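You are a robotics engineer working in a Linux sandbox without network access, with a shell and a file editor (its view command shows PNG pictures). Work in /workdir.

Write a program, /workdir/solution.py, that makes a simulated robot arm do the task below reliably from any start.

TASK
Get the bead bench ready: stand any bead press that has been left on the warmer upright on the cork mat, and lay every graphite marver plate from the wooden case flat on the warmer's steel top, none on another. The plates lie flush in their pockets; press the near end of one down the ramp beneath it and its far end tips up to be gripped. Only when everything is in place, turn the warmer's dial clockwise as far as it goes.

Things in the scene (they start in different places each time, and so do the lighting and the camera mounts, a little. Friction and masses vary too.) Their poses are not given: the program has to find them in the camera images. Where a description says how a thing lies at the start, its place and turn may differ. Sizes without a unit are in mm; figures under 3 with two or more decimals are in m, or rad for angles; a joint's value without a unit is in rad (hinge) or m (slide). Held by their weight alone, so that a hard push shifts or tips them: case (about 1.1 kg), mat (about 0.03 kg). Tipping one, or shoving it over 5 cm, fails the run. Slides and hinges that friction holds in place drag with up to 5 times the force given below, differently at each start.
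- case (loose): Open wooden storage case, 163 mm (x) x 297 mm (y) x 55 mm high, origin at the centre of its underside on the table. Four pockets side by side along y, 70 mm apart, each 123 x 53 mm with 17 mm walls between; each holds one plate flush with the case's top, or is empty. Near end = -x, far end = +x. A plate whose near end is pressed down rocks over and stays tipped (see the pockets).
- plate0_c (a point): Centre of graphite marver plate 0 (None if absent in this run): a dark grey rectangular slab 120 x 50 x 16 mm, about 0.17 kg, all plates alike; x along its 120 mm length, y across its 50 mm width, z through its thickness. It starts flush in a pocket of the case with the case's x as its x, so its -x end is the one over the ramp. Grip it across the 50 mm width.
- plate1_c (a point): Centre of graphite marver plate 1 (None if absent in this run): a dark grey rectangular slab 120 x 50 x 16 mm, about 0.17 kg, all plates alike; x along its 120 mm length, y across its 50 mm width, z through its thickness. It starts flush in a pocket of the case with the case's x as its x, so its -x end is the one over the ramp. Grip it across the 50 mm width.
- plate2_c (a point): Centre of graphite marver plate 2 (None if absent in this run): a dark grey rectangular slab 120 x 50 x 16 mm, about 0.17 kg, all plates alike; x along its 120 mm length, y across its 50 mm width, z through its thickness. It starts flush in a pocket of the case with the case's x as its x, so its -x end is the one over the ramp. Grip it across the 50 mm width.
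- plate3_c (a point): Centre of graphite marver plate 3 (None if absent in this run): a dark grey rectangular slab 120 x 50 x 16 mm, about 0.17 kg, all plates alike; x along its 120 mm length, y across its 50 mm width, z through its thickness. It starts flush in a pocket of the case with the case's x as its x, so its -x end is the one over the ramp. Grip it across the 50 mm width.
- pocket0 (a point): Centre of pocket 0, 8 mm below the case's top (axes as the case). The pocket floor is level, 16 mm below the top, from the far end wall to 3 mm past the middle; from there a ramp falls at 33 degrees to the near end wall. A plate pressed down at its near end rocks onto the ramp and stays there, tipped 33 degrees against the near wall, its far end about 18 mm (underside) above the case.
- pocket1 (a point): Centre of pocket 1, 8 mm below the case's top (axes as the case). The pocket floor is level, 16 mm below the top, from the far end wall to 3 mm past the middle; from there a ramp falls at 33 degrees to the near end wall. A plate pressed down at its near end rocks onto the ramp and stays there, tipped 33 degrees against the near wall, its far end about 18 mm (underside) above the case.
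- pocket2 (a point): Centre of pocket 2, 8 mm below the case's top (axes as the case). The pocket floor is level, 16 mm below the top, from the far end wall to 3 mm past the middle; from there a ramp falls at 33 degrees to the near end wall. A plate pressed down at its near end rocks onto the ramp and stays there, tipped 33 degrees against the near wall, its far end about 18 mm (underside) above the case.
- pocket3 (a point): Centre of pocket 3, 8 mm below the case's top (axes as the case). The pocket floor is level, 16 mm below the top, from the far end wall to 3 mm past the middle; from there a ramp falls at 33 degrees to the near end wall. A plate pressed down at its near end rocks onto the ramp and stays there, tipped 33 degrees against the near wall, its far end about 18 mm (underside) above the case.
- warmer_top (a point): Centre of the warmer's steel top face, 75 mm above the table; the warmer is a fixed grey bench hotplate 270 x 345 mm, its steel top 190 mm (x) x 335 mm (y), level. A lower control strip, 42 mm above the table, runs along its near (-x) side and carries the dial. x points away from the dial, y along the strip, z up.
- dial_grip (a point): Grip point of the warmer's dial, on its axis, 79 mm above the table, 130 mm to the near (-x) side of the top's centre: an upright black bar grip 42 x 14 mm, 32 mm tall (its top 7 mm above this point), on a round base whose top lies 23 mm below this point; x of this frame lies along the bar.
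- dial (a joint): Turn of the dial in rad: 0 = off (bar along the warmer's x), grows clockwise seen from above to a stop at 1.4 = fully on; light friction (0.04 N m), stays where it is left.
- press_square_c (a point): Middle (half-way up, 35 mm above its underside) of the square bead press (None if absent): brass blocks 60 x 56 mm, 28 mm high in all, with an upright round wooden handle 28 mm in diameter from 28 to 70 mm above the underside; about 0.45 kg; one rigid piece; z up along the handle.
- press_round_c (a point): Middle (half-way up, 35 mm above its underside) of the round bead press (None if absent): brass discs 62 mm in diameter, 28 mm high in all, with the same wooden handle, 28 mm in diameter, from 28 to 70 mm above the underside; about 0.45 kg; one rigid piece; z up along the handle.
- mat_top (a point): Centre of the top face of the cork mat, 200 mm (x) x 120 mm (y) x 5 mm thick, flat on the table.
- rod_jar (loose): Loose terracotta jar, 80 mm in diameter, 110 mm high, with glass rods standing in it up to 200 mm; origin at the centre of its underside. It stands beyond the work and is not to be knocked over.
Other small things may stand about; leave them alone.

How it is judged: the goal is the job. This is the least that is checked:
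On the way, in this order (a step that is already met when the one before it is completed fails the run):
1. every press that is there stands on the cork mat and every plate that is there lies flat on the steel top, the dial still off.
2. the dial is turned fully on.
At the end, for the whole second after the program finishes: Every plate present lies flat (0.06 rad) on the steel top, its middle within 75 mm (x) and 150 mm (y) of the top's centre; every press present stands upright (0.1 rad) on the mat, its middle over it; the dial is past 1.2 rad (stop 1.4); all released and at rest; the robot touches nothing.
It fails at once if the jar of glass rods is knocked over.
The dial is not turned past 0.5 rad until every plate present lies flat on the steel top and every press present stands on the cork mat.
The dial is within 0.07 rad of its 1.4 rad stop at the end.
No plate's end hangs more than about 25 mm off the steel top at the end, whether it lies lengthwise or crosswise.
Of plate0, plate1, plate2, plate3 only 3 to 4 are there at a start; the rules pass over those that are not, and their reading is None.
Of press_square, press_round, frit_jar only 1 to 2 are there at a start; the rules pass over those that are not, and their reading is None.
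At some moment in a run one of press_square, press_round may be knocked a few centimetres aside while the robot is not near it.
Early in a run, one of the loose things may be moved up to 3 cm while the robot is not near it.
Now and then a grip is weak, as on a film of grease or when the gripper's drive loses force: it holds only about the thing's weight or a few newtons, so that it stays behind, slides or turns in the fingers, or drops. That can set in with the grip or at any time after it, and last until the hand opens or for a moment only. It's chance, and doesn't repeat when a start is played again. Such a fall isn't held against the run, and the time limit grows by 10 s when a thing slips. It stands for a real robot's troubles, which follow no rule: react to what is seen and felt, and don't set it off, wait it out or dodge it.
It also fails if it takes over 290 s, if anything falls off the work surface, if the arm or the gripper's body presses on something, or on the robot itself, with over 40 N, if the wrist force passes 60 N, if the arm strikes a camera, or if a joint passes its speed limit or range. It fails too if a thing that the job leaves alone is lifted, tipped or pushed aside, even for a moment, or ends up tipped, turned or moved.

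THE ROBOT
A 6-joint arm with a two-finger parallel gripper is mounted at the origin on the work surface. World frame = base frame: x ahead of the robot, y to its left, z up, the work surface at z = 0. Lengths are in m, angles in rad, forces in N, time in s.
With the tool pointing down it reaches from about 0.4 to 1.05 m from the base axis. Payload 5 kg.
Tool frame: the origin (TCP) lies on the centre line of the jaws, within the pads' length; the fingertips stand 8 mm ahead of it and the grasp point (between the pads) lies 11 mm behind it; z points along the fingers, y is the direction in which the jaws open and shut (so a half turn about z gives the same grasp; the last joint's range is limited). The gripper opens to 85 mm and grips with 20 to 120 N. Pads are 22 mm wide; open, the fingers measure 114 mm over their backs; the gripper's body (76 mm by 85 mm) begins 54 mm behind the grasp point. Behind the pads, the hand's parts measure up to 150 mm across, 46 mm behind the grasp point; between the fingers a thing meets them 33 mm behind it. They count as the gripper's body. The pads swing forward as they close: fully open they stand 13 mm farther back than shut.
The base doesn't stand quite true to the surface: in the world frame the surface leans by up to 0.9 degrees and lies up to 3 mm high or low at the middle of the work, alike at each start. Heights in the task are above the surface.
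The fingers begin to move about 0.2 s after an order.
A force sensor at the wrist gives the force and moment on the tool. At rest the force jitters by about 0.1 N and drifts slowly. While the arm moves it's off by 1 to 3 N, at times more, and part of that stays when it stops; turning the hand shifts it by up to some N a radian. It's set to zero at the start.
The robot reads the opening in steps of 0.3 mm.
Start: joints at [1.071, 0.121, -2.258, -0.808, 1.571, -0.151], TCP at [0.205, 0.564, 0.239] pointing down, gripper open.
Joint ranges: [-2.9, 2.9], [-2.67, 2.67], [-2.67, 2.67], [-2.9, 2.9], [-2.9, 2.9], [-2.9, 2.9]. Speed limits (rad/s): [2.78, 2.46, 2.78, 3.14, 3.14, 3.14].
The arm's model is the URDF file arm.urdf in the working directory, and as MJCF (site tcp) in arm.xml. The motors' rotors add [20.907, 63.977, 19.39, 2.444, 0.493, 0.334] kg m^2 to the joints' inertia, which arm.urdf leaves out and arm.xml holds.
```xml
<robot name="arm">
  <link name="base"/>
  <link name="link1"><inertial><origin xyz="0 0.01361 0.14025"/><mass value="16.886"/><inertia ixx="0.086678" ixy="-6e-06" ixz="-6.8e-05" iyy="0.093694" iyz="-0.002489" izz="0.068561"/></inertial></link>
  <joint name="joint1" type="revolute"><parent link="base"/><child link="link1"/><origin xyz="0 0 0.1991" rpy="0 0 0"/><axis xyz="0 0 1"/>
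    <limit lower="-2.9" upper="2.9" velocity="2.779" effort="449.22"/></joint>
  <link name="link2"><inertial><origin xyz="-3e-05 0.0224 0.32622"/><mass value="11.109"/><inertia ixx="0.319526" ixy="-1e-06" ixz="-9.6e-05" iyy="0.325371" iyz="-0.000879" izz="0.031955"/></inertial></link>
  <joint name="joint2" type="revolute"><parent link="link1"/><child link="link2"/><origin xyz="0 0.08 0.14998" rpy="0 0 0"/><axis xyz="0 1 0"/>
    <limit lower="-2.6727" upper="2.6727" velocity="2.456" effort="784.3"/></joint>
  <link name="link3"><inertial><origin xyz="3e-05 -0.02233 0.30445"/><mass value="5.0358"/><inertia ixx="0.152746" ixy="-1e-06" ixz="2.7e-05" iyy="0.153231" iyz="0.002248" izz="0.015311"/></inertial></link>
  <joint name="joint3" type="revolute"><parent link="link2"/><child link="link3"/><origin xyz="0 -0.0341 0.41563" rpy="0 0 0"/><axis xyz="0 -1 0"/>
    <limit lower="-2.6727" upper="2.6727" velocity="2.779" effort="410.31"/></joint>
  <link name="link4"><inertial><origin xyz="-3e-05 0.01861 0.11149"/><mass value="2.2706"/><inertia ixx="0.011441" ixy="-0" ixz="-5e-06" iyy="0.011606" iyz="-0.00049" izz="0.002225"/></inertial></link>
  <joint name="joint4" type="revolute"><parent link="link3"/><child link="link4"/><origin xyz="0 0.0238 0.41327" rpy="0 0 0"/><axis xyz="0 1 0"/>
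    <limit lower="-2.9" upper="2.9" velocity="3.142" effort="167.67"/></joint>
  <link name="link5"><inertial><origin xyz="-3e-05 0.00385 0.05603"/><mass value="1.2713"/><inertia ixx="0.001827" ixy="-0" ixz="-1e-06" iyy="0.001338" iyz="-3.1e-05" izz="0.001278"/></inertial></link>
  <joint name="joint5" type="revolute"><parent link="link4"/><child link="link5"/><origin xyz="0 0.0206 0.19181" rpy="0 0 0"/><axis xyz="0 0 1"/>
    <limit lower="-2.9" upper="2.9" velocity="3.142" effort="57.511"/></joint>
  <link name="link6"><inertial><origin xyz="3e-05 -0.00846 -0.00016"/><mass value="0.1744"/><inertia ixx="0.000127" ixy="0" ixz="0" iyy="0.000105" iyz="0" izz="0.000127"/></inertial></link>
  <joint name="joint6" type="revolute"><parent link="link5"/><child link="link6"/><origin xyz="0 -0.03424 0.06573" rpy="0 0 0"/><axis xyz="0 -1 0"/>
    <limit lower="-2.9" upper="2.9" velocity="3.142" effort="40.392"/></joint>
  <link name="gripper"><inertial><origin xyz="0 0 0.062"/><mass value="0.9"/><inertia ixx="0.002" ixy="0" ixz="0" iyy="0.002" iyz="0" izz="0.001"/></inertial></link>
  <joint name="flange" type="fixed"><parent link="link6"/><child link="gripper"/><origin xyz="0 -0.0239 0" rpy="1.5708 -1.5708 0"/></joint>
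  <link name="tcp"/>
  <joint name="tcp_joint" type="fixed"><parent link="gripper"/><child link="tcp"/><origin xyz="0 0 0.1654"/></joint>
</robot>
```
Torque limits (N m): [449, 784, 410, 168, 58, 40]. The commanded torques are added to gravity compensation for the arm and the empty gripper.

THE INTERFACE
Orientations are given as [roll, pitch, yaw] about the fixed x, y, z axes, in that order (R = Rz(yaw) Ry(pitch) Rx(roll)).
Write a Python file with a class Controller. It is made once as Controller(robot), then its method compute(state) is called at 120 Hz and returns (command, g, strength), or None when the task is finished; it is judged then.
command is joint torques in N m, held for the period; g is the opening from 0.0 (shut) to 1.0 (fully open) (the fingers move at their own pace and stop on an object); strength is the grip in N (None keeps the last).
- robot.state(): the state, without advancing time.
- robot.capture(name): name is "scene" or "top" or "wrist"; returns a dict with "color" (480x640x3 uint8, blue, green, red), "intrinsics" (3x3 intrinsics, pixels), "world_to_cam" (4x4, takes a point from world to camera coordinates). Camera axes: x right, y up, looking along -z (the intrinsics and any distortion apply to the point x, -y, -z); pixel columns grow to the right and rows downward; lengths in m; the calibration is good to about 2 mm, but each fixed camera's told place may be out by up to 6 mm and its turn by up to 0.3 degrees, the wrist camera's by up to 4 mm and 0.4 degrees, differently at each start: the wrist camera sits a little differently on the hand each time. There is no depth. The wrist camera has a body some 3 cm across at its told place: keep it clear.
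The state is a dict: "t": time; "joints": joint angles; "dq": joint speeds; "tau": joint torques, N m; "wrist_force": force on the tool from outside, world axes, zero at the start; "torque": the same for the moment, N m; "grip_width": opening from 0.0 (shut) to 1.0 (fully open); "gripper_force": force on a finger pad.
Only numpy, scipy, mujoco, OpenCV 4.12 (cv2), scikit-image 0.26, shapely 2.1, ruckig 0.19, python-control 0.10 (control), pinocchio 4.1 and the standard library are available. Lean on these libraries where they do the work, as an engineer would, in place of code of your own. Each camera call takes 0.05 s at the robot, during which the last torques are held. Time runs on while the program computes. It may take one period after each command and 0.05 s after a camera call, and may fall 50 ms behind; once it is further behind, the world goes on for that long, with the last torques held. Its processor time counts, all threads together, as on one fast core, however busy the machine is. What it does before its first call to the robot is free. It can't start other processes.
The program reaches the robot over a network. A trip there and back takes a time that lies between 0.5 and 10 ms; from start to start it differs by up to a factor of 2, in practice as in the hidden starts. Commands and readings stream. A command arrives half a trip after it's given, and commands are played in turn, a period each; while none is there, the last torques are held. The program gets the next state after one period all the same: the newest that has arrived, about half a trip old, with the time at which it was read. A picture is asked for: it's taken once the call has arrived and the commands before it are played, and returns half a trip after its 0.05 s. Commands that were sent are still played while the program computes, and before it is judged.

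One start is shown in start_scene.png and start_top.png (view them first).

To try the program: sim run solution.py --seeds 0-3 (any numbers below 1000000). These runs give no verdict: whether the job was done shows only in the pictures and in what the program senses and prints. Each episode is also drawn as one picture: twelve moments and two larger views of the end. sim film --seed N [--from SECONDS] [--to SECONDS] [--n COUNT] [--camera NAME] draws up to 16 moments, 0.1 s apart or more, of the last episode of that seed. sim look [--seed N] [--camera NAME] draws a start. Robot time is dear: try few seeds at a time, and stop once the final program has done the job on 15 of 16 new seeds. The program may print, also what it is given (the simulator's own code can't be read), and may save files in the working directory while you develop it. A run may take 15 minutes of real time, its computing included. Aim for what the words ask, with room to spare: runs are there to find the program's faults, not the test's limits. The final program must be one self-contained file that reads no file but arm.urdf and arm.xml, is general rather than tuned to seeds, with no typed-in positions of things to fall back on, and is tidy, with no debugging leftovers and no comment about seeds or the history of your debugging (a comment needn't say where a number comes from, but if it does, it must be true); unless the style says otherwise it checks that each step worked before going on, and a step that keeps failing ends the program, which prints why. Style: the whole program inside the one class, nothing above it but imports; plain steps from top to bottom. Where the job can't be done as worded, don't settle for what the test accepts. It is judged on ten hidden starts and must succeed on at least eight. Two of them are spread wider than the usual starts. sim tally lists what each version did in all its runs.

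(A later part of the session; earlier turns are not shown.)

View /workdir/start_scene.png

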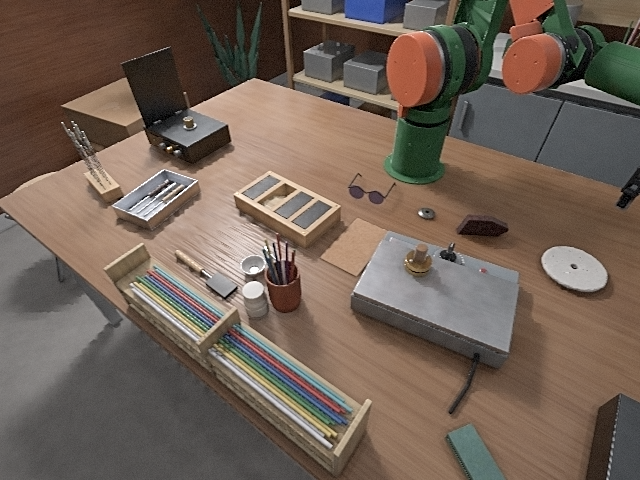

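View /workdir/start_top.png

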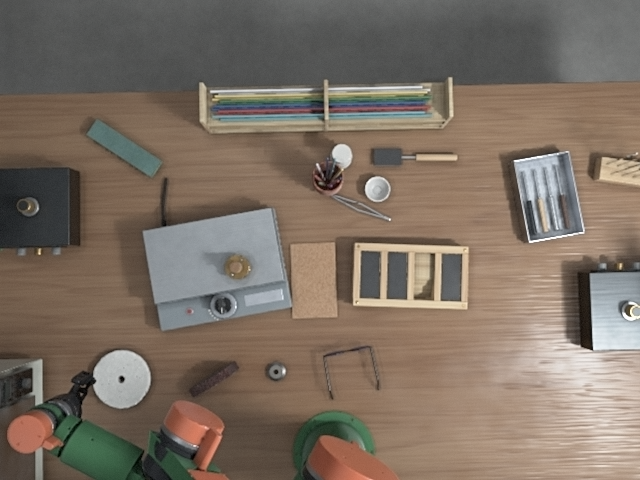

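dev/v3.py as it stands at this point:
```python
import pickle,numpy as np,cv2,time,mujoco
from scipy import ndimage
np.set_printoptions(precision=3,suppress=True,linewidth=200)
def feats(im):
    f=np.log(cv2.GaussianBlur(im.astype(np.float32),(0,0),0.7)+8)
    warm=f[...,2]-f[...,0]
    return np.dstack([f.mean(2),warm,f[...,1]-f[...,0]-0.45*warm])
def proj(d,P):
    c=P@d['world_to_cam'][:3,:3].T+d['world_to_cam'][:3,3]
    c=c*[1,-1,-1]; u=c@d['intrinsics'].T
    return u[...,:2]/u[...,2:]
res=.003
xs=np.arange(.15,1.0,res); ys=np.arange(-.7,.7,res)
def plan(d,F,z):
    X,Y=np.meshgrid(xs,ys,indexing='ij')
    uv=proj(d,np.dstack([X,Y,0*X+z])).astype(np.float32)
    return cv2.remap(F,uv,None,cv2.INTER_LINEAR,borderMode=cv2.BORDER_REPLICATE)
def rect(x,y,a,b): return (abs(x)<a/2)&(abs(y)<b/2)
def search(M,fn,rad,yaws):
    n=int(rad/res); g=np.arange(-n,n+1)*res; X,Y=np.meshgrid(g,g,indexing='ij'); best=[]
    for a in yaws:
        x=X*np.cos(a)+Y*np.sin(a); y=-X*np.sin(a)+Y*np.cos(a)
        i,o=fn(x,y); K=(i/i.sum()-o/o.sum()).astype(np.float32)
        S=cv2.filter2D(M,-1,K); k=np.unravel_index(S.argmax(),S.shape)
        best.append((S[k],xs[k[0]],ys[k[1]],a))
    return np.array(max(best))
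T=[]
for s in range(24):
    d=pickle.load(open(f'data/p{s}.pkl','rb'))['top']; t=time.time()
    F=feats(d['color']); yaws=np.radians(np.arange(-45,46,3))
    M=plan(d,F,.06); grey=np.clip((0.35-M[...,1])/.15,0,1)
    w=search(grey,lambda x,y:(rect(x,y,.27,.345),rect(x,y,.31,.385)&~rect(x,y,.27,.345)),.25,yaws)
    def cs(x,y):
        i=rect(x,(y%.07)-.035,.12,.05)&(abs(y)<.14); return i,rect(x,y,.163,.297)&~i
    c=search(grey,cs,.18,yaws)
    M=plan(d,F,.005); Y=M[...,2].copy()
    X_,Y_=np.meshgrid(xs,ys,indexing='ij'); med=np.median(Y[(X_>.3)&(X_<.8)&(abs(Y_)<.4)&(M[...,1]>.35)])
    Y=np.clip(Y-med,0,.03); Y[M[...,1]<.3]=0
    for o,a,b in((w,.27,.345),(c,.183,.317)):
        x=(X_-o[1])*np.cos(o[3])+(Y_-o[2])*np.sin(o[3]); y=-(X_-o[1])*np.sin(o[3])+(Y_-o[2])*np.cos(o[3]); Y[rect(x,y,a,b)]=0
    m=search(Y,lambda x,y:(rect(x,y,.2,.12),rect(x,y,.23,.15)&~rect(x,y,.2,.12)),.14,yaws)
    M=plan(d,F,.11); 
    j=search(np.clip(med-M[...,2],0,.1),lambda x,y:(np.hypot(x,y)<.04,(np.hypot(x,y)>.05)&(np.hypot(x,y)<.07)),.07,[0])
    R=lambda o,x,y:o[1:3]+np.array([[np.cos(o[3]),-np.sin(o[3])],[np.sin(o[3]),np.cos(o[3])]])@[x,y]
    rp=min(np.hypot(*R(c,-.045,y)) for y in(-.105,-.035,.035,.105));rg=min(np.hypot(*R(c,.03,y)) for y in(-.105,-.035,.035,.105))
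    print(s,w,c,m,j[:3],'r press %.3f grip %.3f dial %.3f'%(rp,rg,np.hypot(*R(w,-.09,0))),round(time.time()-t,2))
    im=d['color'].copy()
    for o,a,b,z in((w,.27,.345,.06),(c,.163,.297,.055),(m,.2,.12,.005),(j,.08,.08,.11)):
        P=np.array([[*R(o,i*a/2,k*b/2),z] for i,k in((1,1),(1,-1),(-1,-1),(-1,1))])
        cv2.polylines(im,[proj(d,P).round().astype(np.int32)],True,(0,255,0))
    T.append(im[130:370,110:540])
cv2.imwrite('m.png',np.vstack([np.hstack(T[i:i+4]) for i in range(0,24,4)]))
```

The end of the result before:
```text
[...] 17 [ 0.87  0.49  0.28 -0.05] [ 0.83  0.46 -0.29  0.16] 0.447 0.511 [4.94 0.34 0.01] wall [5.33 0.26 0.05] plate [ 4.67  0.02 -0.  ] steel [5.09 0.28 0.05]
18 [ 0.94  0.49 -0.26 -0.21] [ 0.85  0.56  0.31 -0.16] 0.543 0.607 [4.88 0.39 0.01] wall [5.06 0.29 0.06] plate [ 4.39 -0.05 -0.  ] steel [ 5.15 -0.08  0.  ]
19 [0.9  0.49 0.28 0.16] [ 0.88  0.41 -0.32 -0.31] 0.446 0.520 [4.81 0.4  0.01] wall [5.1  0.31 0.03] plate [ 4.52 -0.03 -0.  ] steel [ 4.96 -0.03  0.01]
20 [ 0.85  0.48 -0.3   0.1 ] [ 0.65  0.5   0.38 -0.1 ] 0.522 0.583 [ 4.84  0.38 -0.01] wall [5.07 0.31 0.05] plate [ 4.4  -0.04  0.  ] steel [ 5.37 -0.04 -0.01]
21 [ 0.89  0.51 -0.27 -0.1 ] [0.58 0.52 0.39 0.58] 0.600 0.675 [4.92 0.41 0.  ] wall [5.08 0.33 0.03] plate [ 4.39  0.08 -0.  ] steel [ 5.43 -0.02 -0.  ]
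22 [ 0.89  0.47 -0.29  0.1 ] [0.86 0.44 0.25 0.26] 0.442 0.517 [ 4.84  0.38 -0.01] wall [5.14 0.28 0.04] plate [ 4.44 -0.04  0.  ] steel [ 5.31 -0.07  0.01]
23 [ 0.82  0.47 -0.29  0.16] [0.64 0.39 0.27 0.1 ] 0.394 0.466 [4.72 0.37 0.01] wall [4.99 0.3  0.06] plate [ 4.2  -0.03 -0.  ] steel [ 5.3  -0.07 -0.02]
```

```bash
cd /workdir; cat > dev/base.py <<'E'
import cv2
import mujoco
import numpy as np
from scipy.interpolate import CubicSpline
from scipy.spatial.transform import Rotation, Slerp
import pickle, time
class Controller:
    DT=1/120
    def __init__(self, robot):
        cv2.setNumThreads(1)
        self.model=mujoco.MjModel.from_xml_path('arm.xml'); self.data=mujoco.MjData(self.model)
        self.model.opt.gravity[:]=0
        self.robot=robot
        self.state=robot.state()
        self.q_ref=self.state['joints'].copy(); self.bias=np.zeros(6)
        self.opening=1.0; self.strength=40
        self.log=[]; self.shots=[]; self.tag=''
        self.script=self.job()
    def compute(self,state):
        self.state=state
        r=next(self.script,None)
        if r is None:
            pickle.dump((self.log,self.shots),open('data/explore.pkl','wb')); return None
        q,v,a=r
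        self.q_ref=q
        d=self.data; d.qpos[:]=state['joints']; d.qvel[:]=v
        w=np.array([18,18,18,22,26,26.])
        e=q-state['joints']
        self.bias+=w**2*5*e*self.DT
        d.qacc[:]=a+w**2*e+1.7*w*(v-state['dq'])+self.bias
        mujoco.mj_inverse(self.model,d)
        tau=d.qfrc_inverse.copy()
        self.log.append(dict(state,qr=q,vr=v,cmd=tau,tag=self.tag))
        return tau,self.opening,self.strength
    def fk(self,q):
        d=self.data; d.qpos[:]=q; mujoco.mj_kinematics(self.model,d)
        T=np.eye(4);T[:3,:3]=d.site_xmat[0].reshape(3,3);T[:3,3]=d.site_xpos[0];return T
    def ik(self,T):
        b=self.model.body_pos
        ax=T[...,:3,2]
        w=T[...,:3,3]-ax*(self.model.site_pos[0,2]-b[7,1]-b[6,1])
        q1=np.arctan2(w[...,1],w[...,0])-np.arcsin(b[2:6,1].sum()/np.hypot(w[...,0],w[...,1]))
        out=np.stack([np.cos(q1),np.sin(q1),0*q1],-1); side=np.stack([-np.sin(q1),np.cos(q1),0*q1],-1)
        pitch=np.arctan2(-ax[...,2],(ax*out).sum(-1))
        q5=np.arccos(-(ax*side).sum(-1))
        n=out*np.sin(pitch)[...,None]+np.array([0,0,1])*np.cos(pitch)[...,None]
        j4=w-n*(b[5,2]+b[6,2]); r=(j4*out).sum(-1); h=j4[...,2]-b[1,2]-b[2,2]
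        l1,l2=b[3,2],b[4,2]
        bend=np.arccos(np.clip((r*r+h*h-l1*l1-l2*l2)/(2*l1*l2),-1,1))
        q2=np.arctan2(r,h)-np.arctan2(l2*np.sin(bend),l1+l2*np.cos(bend))
        q6=np.arctan2((T[...,:3,1]*n).sum(-1),(T[...,:3,0]*n).sum(-1))*-1
        return np.stack([q1,q2,-bend,pitch-q2-bend,q5,q6],-1)
    def hand(self,p,yaw,lean=0):
        T=np.eye(4);T[:3,:3]=Rotation.from_euler('xyz',[np.pi,lean,yaw]).as_matrix();T[:3,3]=p;return T
    def wait(self,t):
        for _ in range(int(t/self.DT)): yield self.q_ref,np.zeros(6),np.zeros(6)
    def move(self,T,speed=.3,stop=None):
        T0=self.fk(self.q_ref); s=np.linspace(0,1,20)
        P=np.tile(np.eye(4),(20,1,1));P[:,:3,3]=T0[:3,3]+s[:,None]*(T[:3,3]-T0[:3,3])
        P[:,:3,:3]=Slerp([0,1],Rotation.from_matrix([T0[:3,:3],T[:3,:3]]))(s).as_matrix()
        Q=self.ik(P); assert np.abs(Q[:,2]).max()<2.65,Q
        sp=CubicSpline(s,Q)
        dur=max(.4,1.875*np.linalg.norm(T[:3,3]-T0[:3,3])/speed,1.875*np.abs(sp(s,1)).max()/1.5)
        t0=self.state['t']
        while self.state['t']-t0<dur:
            u=(self.state['t']-t0)/dur
            x,v,a=10*u**3-15*u**4+6*u**5,30*u*u*(1-u)**2/dur,60*u*(1-u)*(1-2*u)/dur**2
            yield sp(x),sp(x,1)*v,sp(x,2)*v*v+sp(x,1)*a
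            if stop and stop(): return True
        self.q_ref=Q[-1]
    def snap(self,name,cams=('wrist',)):
        yield from self.wait(.3)
        for c in cams:
            s=self.robot.capture(c); s.update(name=name,cam=c,q=self.state['joints']); self.shots.append(s)
            yield from self.wait(.05)
    def push(self,T,f=6):
        yield from self.wait(.3)
        f0=self.state['wrist_force'][2]
        hit=yield from self.move(T,.03,lambda:self.state['wrist_force'][2]-f0>f)
        print(self.tag,hit,self.fk(self.state['joints'])[:3,3])
    def job(self):
        H=self.hand
        def at(o,x,y,z): return np.array([o[0]+x*np.cos(o[2])-y*np.sin(o[2]),o[1]+x*np.sin(o[2])+y*np.cos(o[2]),z])
        c=(.474,.29,-.1); w=(.48,-.271,.157)
        self.tag='look'
        for y,l in((0,0),(-1.2,0),(1.4,0),(0,.45)):
            yield from self.move(H(at(c,0,0,.2),c[2]+y,l)); yield from self.snap('case')
        yield from self.move(H([.47,-.03,.2],0)); yield from self.snap('mat')
        yield from self.move(H(at(w,.02,0,.25),w[2])); yield from self.snap('warmer')
        yield from self.move(H(at(w,0,.04,.19),w[2])); yield from self.snap('press')
        yield from self.move(H(at(w,-.09,0,.16),w[2])); yield from self.snap('dial')
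        self.opening=0
        self.tag='touch'
        yield from self.move(H(at(w,.08,.13,.16),w[2])); yield from self.snap('shut')
        yield from self.move(H(at(w,.08,.13,.1),w[2]))
        yield from self.push(H(at(w,.08,.13,.07),w[2]))
        yield from self.move(H(at(w,.08,.13,.2),w[2]))
        yield from self.move(H(at(c,.0,.07,.2),c[2]))
        yield from self.move(H(at(c,.0,.07,.08),c[2])); yield from self.snap('wall')
        yield from self.push(H(at(c,.0,.07,.05),c[2]))
        yield from self.move(H(at(c,.0,.07,.2),c[2]))
E
cat > dev/t.py <<'E'
import sys; sys.path.insert(0,'dev')
from base import *
class R:
    def state(s): return {'joints':np.array([1.071, 0.121, -2.258, -0.808, 1.571, -0.151])}
c=Controller(R())
for q in ([1.071, 0.121, -2.258, -0.808, 1.571, -0.151],[.3,.3,-2,-.3,1.2,2.]):
    print(c.ik(c.fk(q)))
print(c.hand([0,0,0],0,.3))
for z in(.02,.055,.08,.12,.2,.3):
  for l in (0,.2,.4,.58):
    print(z,l,min(r for r in np.arange(.2,.6,.005) if c.ik(c.hand([r,0,z],0,l))[2]>-2.62).round(3),end=' | ')
  print()
E
python dev/t.py
```

```text
[ 1.07099964  0.12099968 -2.25799988 -0.80799901  1.57100363 -0.15099668]
[ 0.30000012  0.30000027 -2.00000215 -0.30000595  1.19999852  2.0000025 ]
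[[ 9.55336489e-01  3.61907875e-17 -2.95520207e-01  0.00000000e+00]
 [ 0.00000000e+00 -1.00000000e+00 -1.22464680e-16  0.00000000e+00]
 [-2.95520207e-01  1.16994977e-16 -9.55336489e-01  0.00000000e+00]
 [ 0.00000000e+00  0.00000000e+00  0.00000000e+00  1.00000000e+00]]
0.02 0 0.455 | 0.02 0.2 0.425 | 0.02 0.4 0.375 | 0.02 0.58 0.32 | 
0.055 0 0.47 | 0.055 0.2 0.43 | 0.055 0.4 0.375 | 0.055 0.58 0.32 | 
0.08 0 0.48 | 0.08 0.2 0.435 | 0.08 0.4 0.375 | 0.08 0.58 0.31 | 
0.12 0 0.48 | 0.12 0.2 0.43 | 0.12 0.4 0.365 | 0.12 0.58 0.295 | 
0.2 0 0.47 | 0.2 0.2 0.395 | 0.2 0.4 0.31 | 0.2 0.58 0.23 | 
0.3 0 0.395 | 0.3 0.2 0.2 | 0.3 0.4 0.2 | 0.3 0.58 0.2 |
```

```bash
cd /workdir; sed -i 's/H(\[.47,-.03,.2\],0)/H([.47,-.03,.2],0,.3)/; s/H(at(w,.02,0,.25),w\[2\])/H(at(w,.02,0,.25),w[2],.15)/; s/H(at(c,.0,.07,.2),c\[2\])/H(at(c,.0,.07,.25),c[2],.2)/; s/H(at(w,.08,.13,.2),w\[2\])/H(at(w,.08,.13,.25),w[2],.2)/' dev/base.py; time sim run dev/base.py --seeds 2
cat > dev/v5.py <<'E'
import pickle,numpy as np,cv2
log,shots=pickle.load(open('data/explore.pkl','rb'))
I=[s['color'] for s in shots]
while len(I)%3: I.append(I[0]*0)
cv2.imwrite('m.png',np.vstack([np.hstack(I[i:i+3]) for i in range(0,len(I),3)]))
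E
python dev/v5.py; python -c "import matplotlib"
```

View /workdir/m.png

```text
seed 2: ran (29.9 s, 0.1 s of it while the program computed)
  peaks (forces smoothed over 0.04 s; joint_speed as a share of its limit): {'wrist_N': 42.3, 'joint_speed': 0.48}
  printed:
    touch True [ 0.53872977 -0.13002717  0.0851379 ]
    touch True [0.48103904 0.35969321 0.0641891 ]
seed 2 drawn, picture: /workdir/pics/film_26_2.png
1 run

real	0m27.606s
user	0m0.024s
sys	0m0.004s
```

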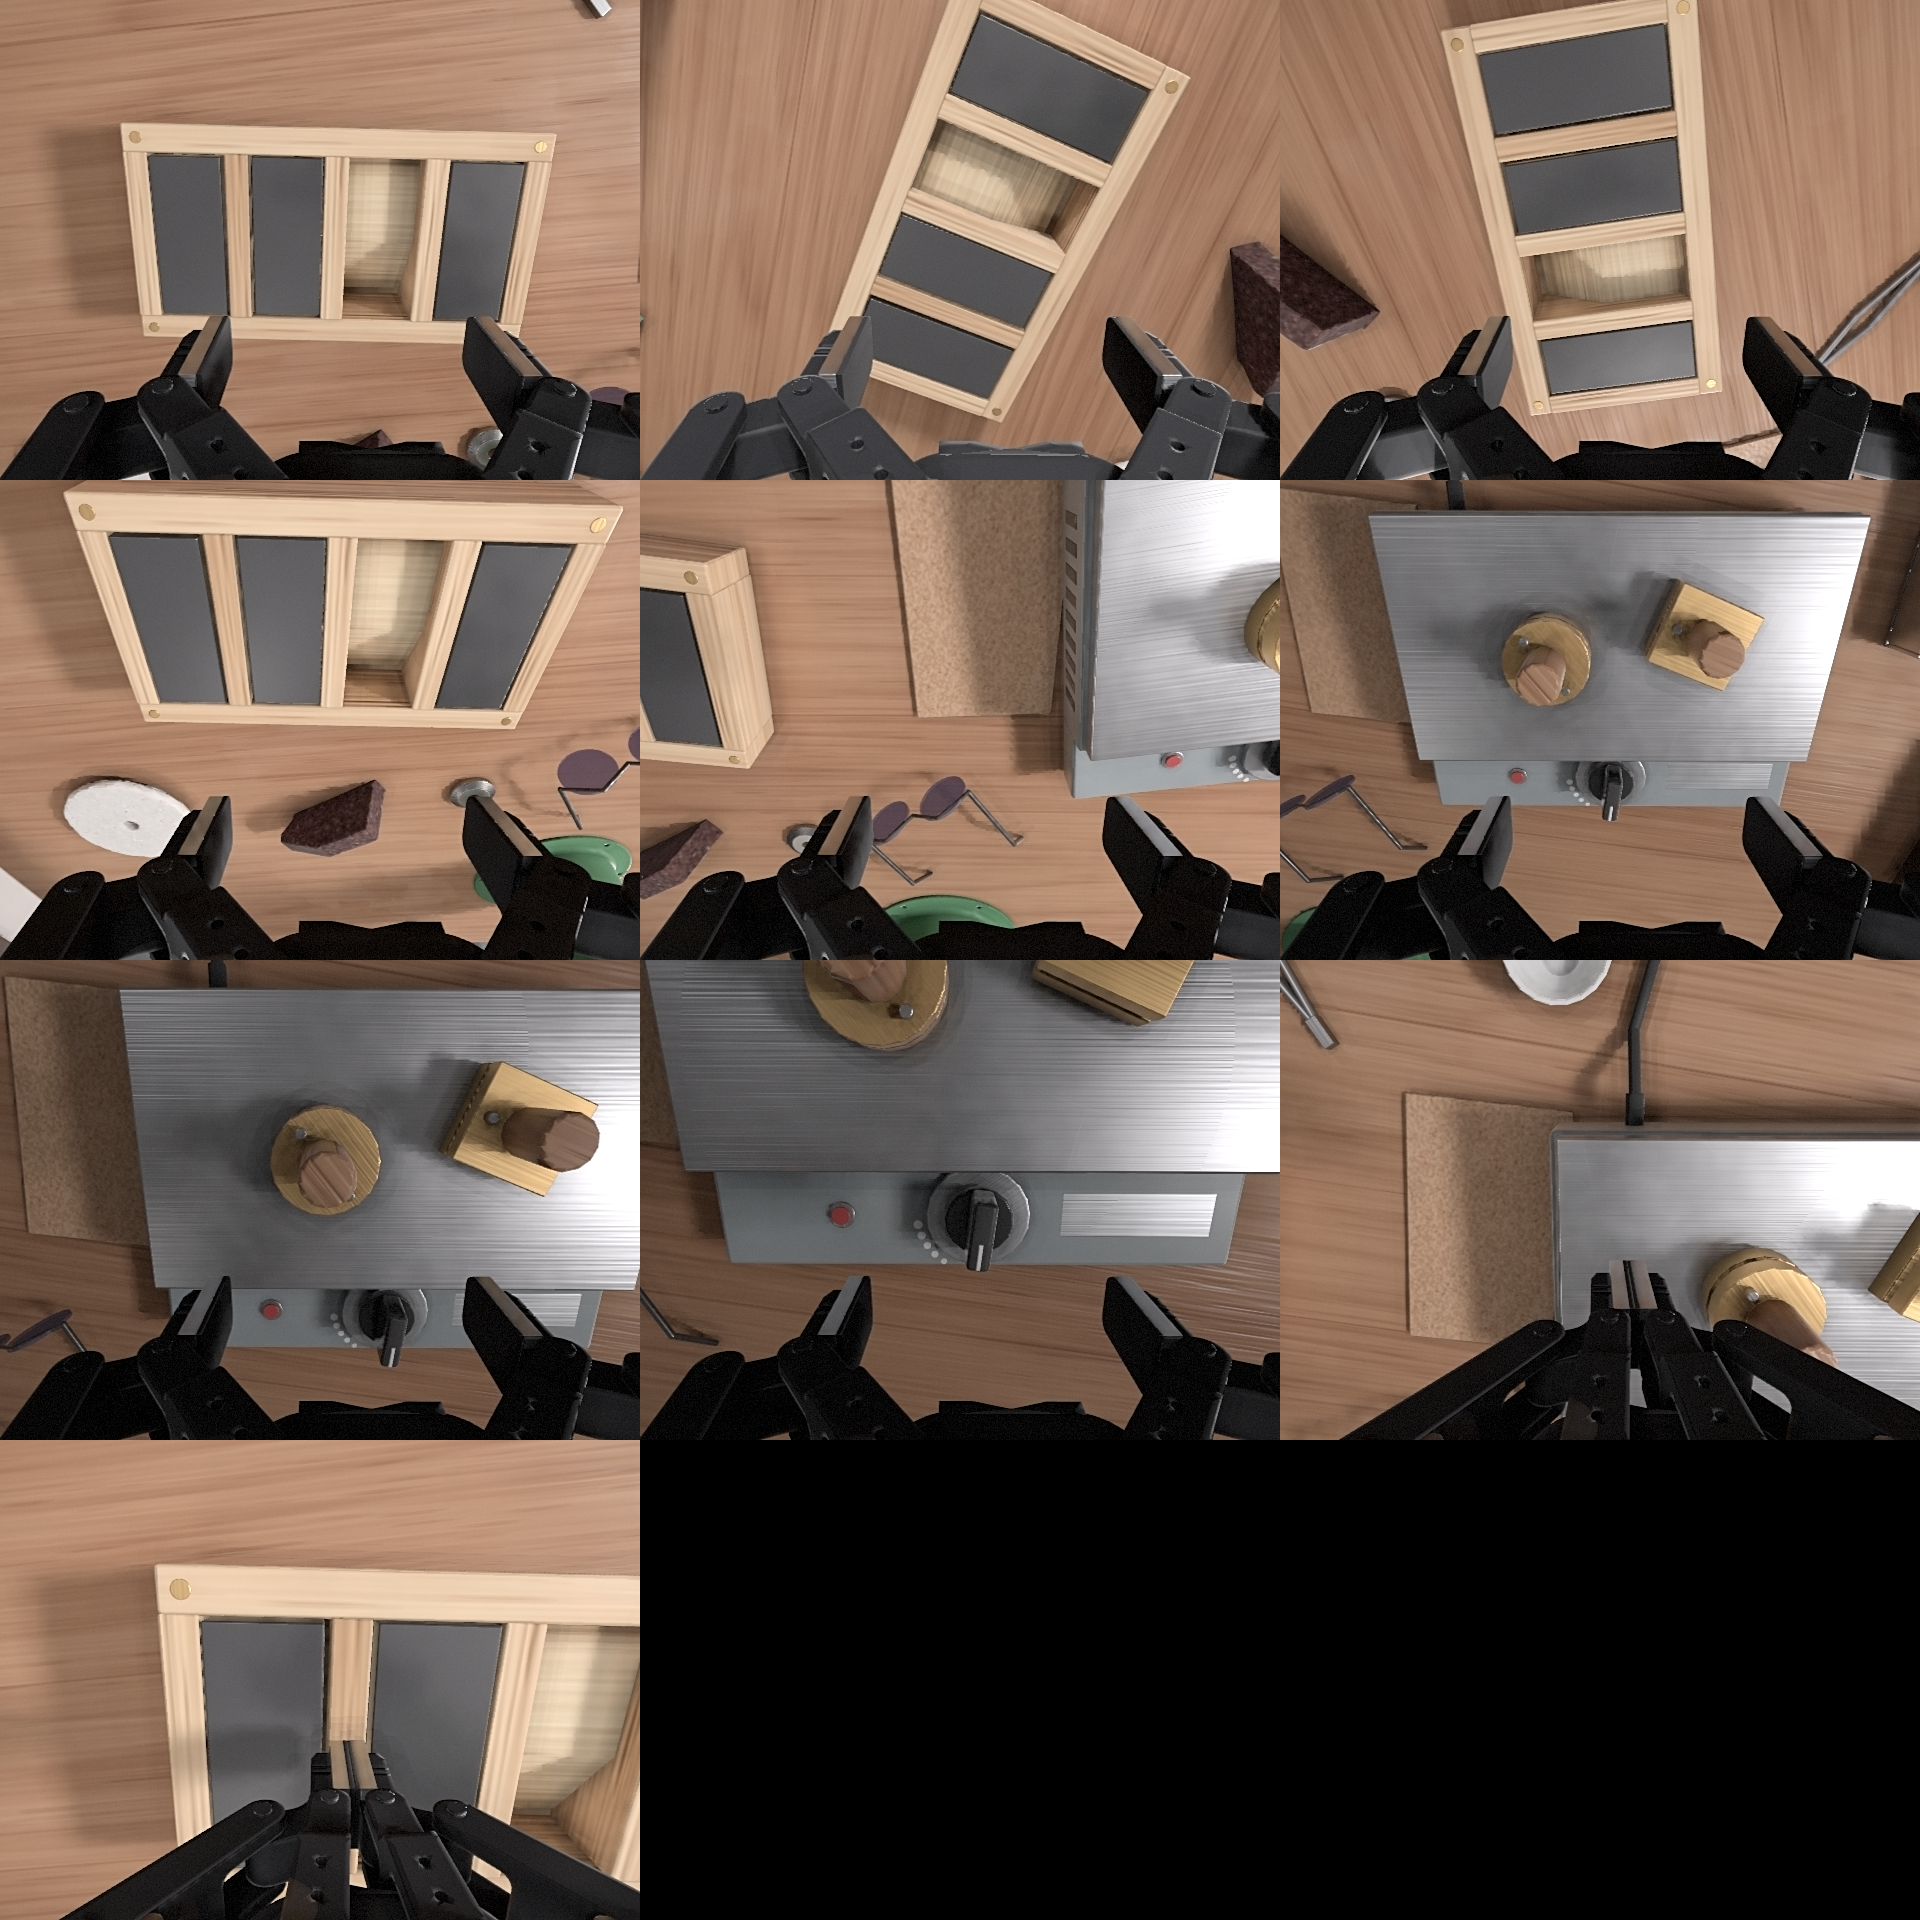

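```bash
cd /workdir; cat > dev/plot.py <<'E'
import pickle,numpy as np,sys
import matplotlib; matplotlib.use('Agg'); import matplotlib.pyplot as plt
log=pickle.load(open(sys.argv[1],'rb'))[0]
a,b=(float(sys.argv[2]),float(sys.argv[3])) if len(sys.argv)>2 else (0,1e9)
log=[l for l in log if a<=l['t']<=b]
g=lambda k:np.array([l[k] for l in log]); t=g('t')
f,A=plt.subplots(6,1,figsize=(17,14),sharex=True)
for x,y,n in zip(A,[(g('qr')-g('joints'))*1e3,g('dq'),g('cmd'),g('wrist_force'),g('torque'),np.c_[g('grip_width')*85,g('gripper_force')]],'err dq cmd F M grip'.split()):
    x.plot(t,y,lw=.8);x.set_ylabel(n);x.grid();x.legend(range(y.shape[1]),loc=2,ncol=6)
plt.tight_layout();plt.savefig('m.png',dpi=90)
E
python dev/plot.py data/explore.pkl
```

View /workdir/m.png

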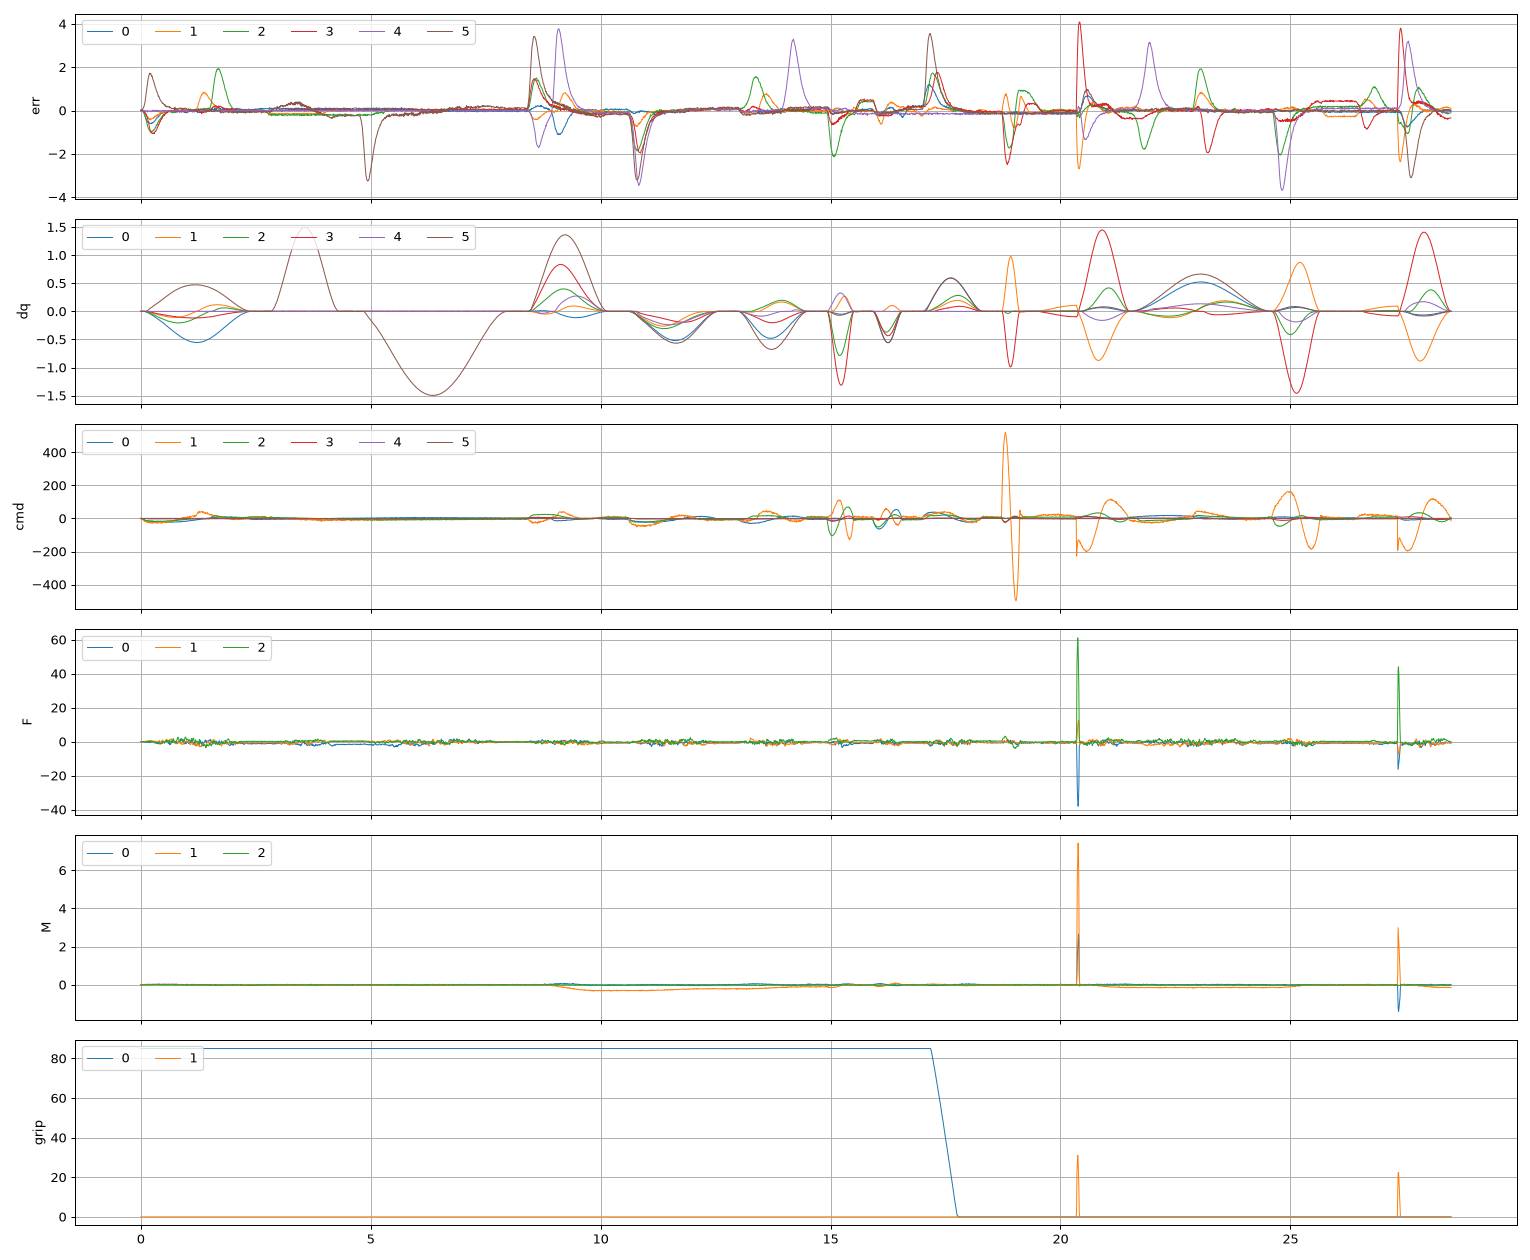

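```bash
cd /workdir; python dev/plot.py data/explore.pkl 8 20.33
```

View /workdir/m.png

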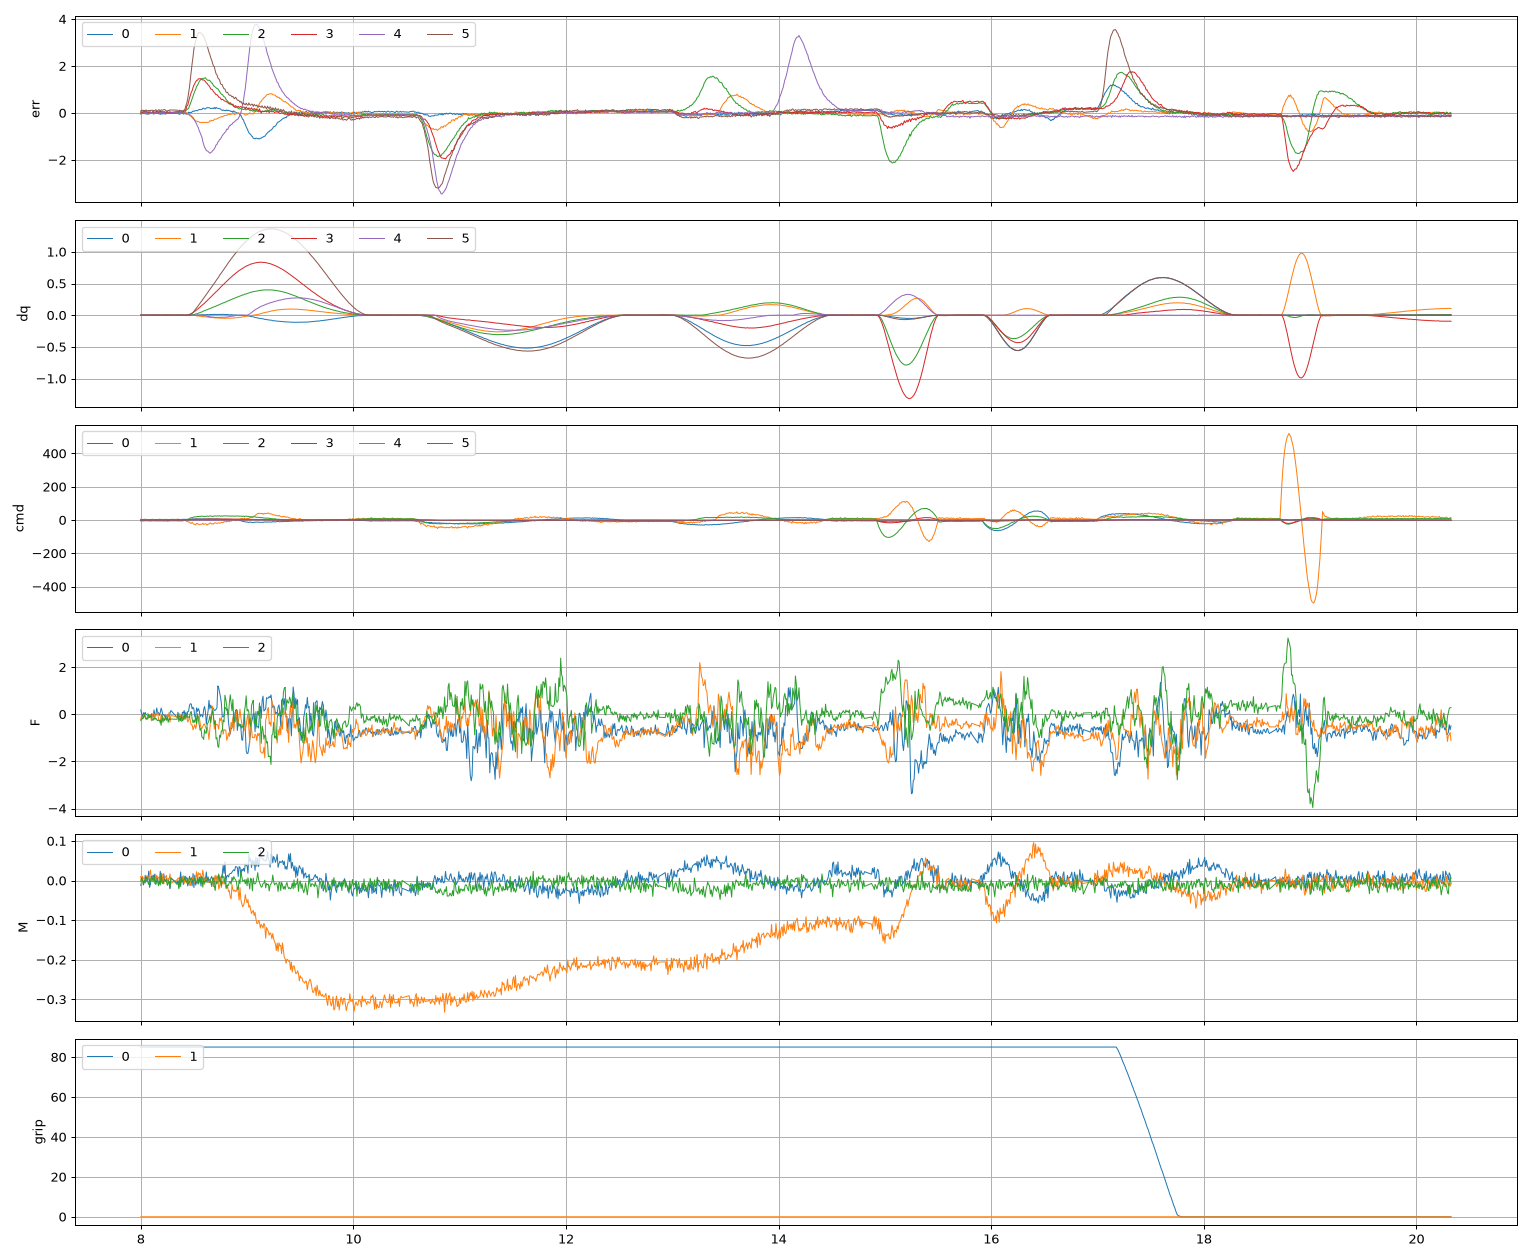

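```bash
cd /workdir; cat > dev/v6.py <<'E'
exec(open('dev/v3.py').read().split('T=[]')[0])
T=[]
for s in (2,3,12,18,11,17,20,16):
    d=pickle.load(open(f'data/p{s}.pkl','rb'))['top']
    im=d['color'][130:350,130:530]
    F=feats(im); f=np.log(im.astype(np.float32).mean(2)+8)
    gx=np.abs(cv2.Sobel(cv2.GaussianBlur(f,(0,0),.5),-1,1,0,ksize=1)); tex=cv2.blur(np.minimum(gx,.05),(5,5))
    tab=np.median(F[F[...,1]>.25],axis=0)
    g=lambda a,lo,hi: cv2.cvtColor(np.clip((a-lo)/(hi-lo)*255,0,255).astype(np.uint8),cv2.COLOR_GRAY2BGR)
    T.append(np.hstack([im,g(tex,0,.04),g(F[...,2]-tab[2],-.03,.05),g(F[...,1]-tab[1],-.2,.2)]))
cv2.imwrite('m.png',np.vstack(T))
E
python dev/v6.py
```

View /workdir/m.png

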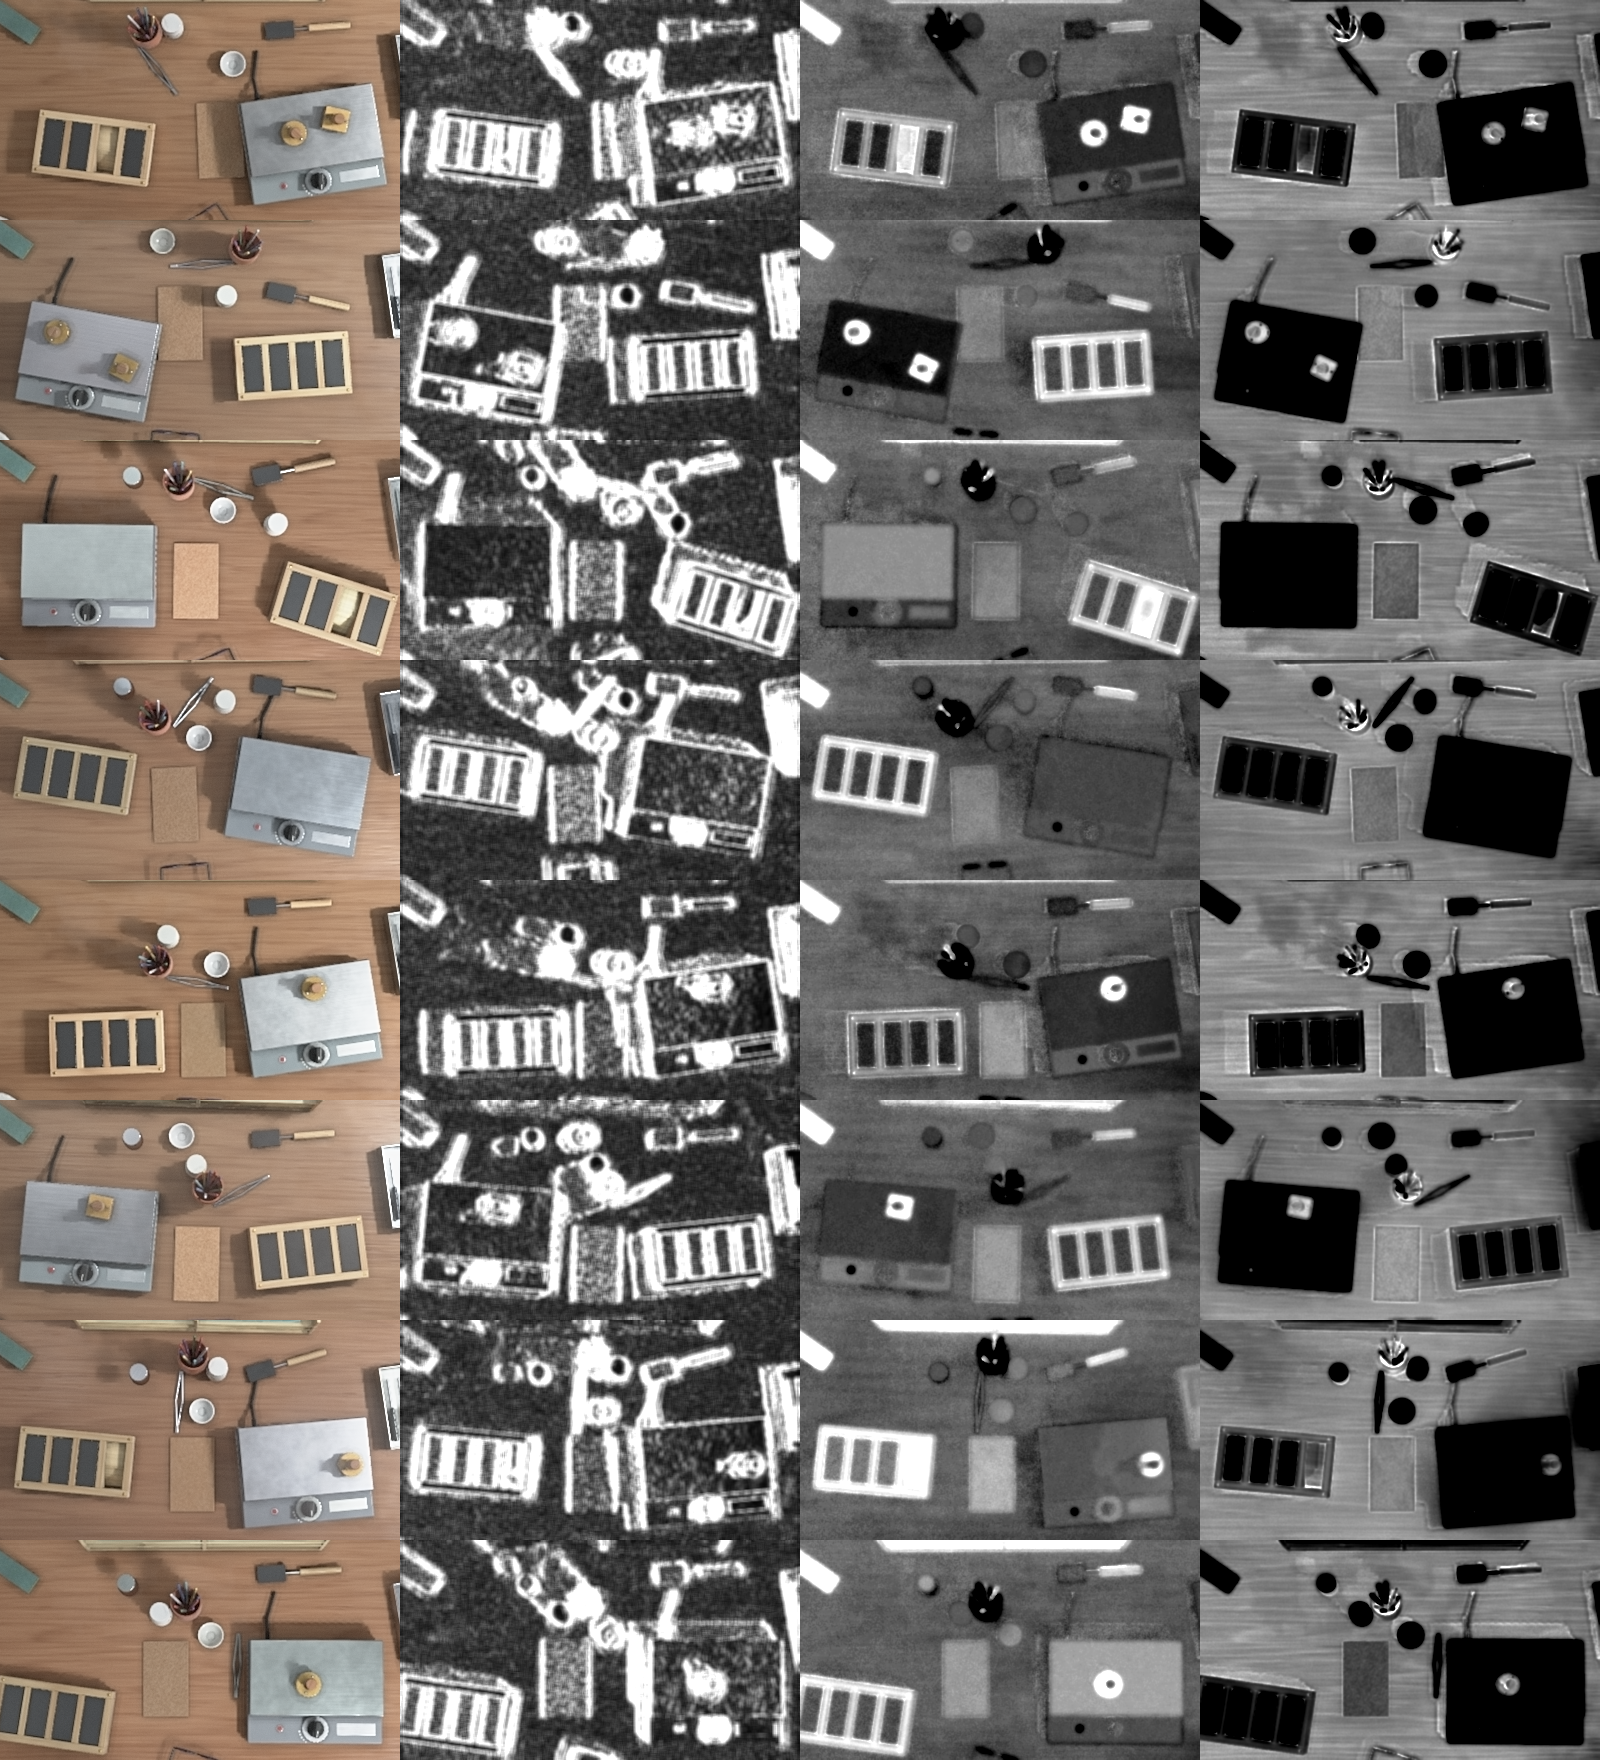

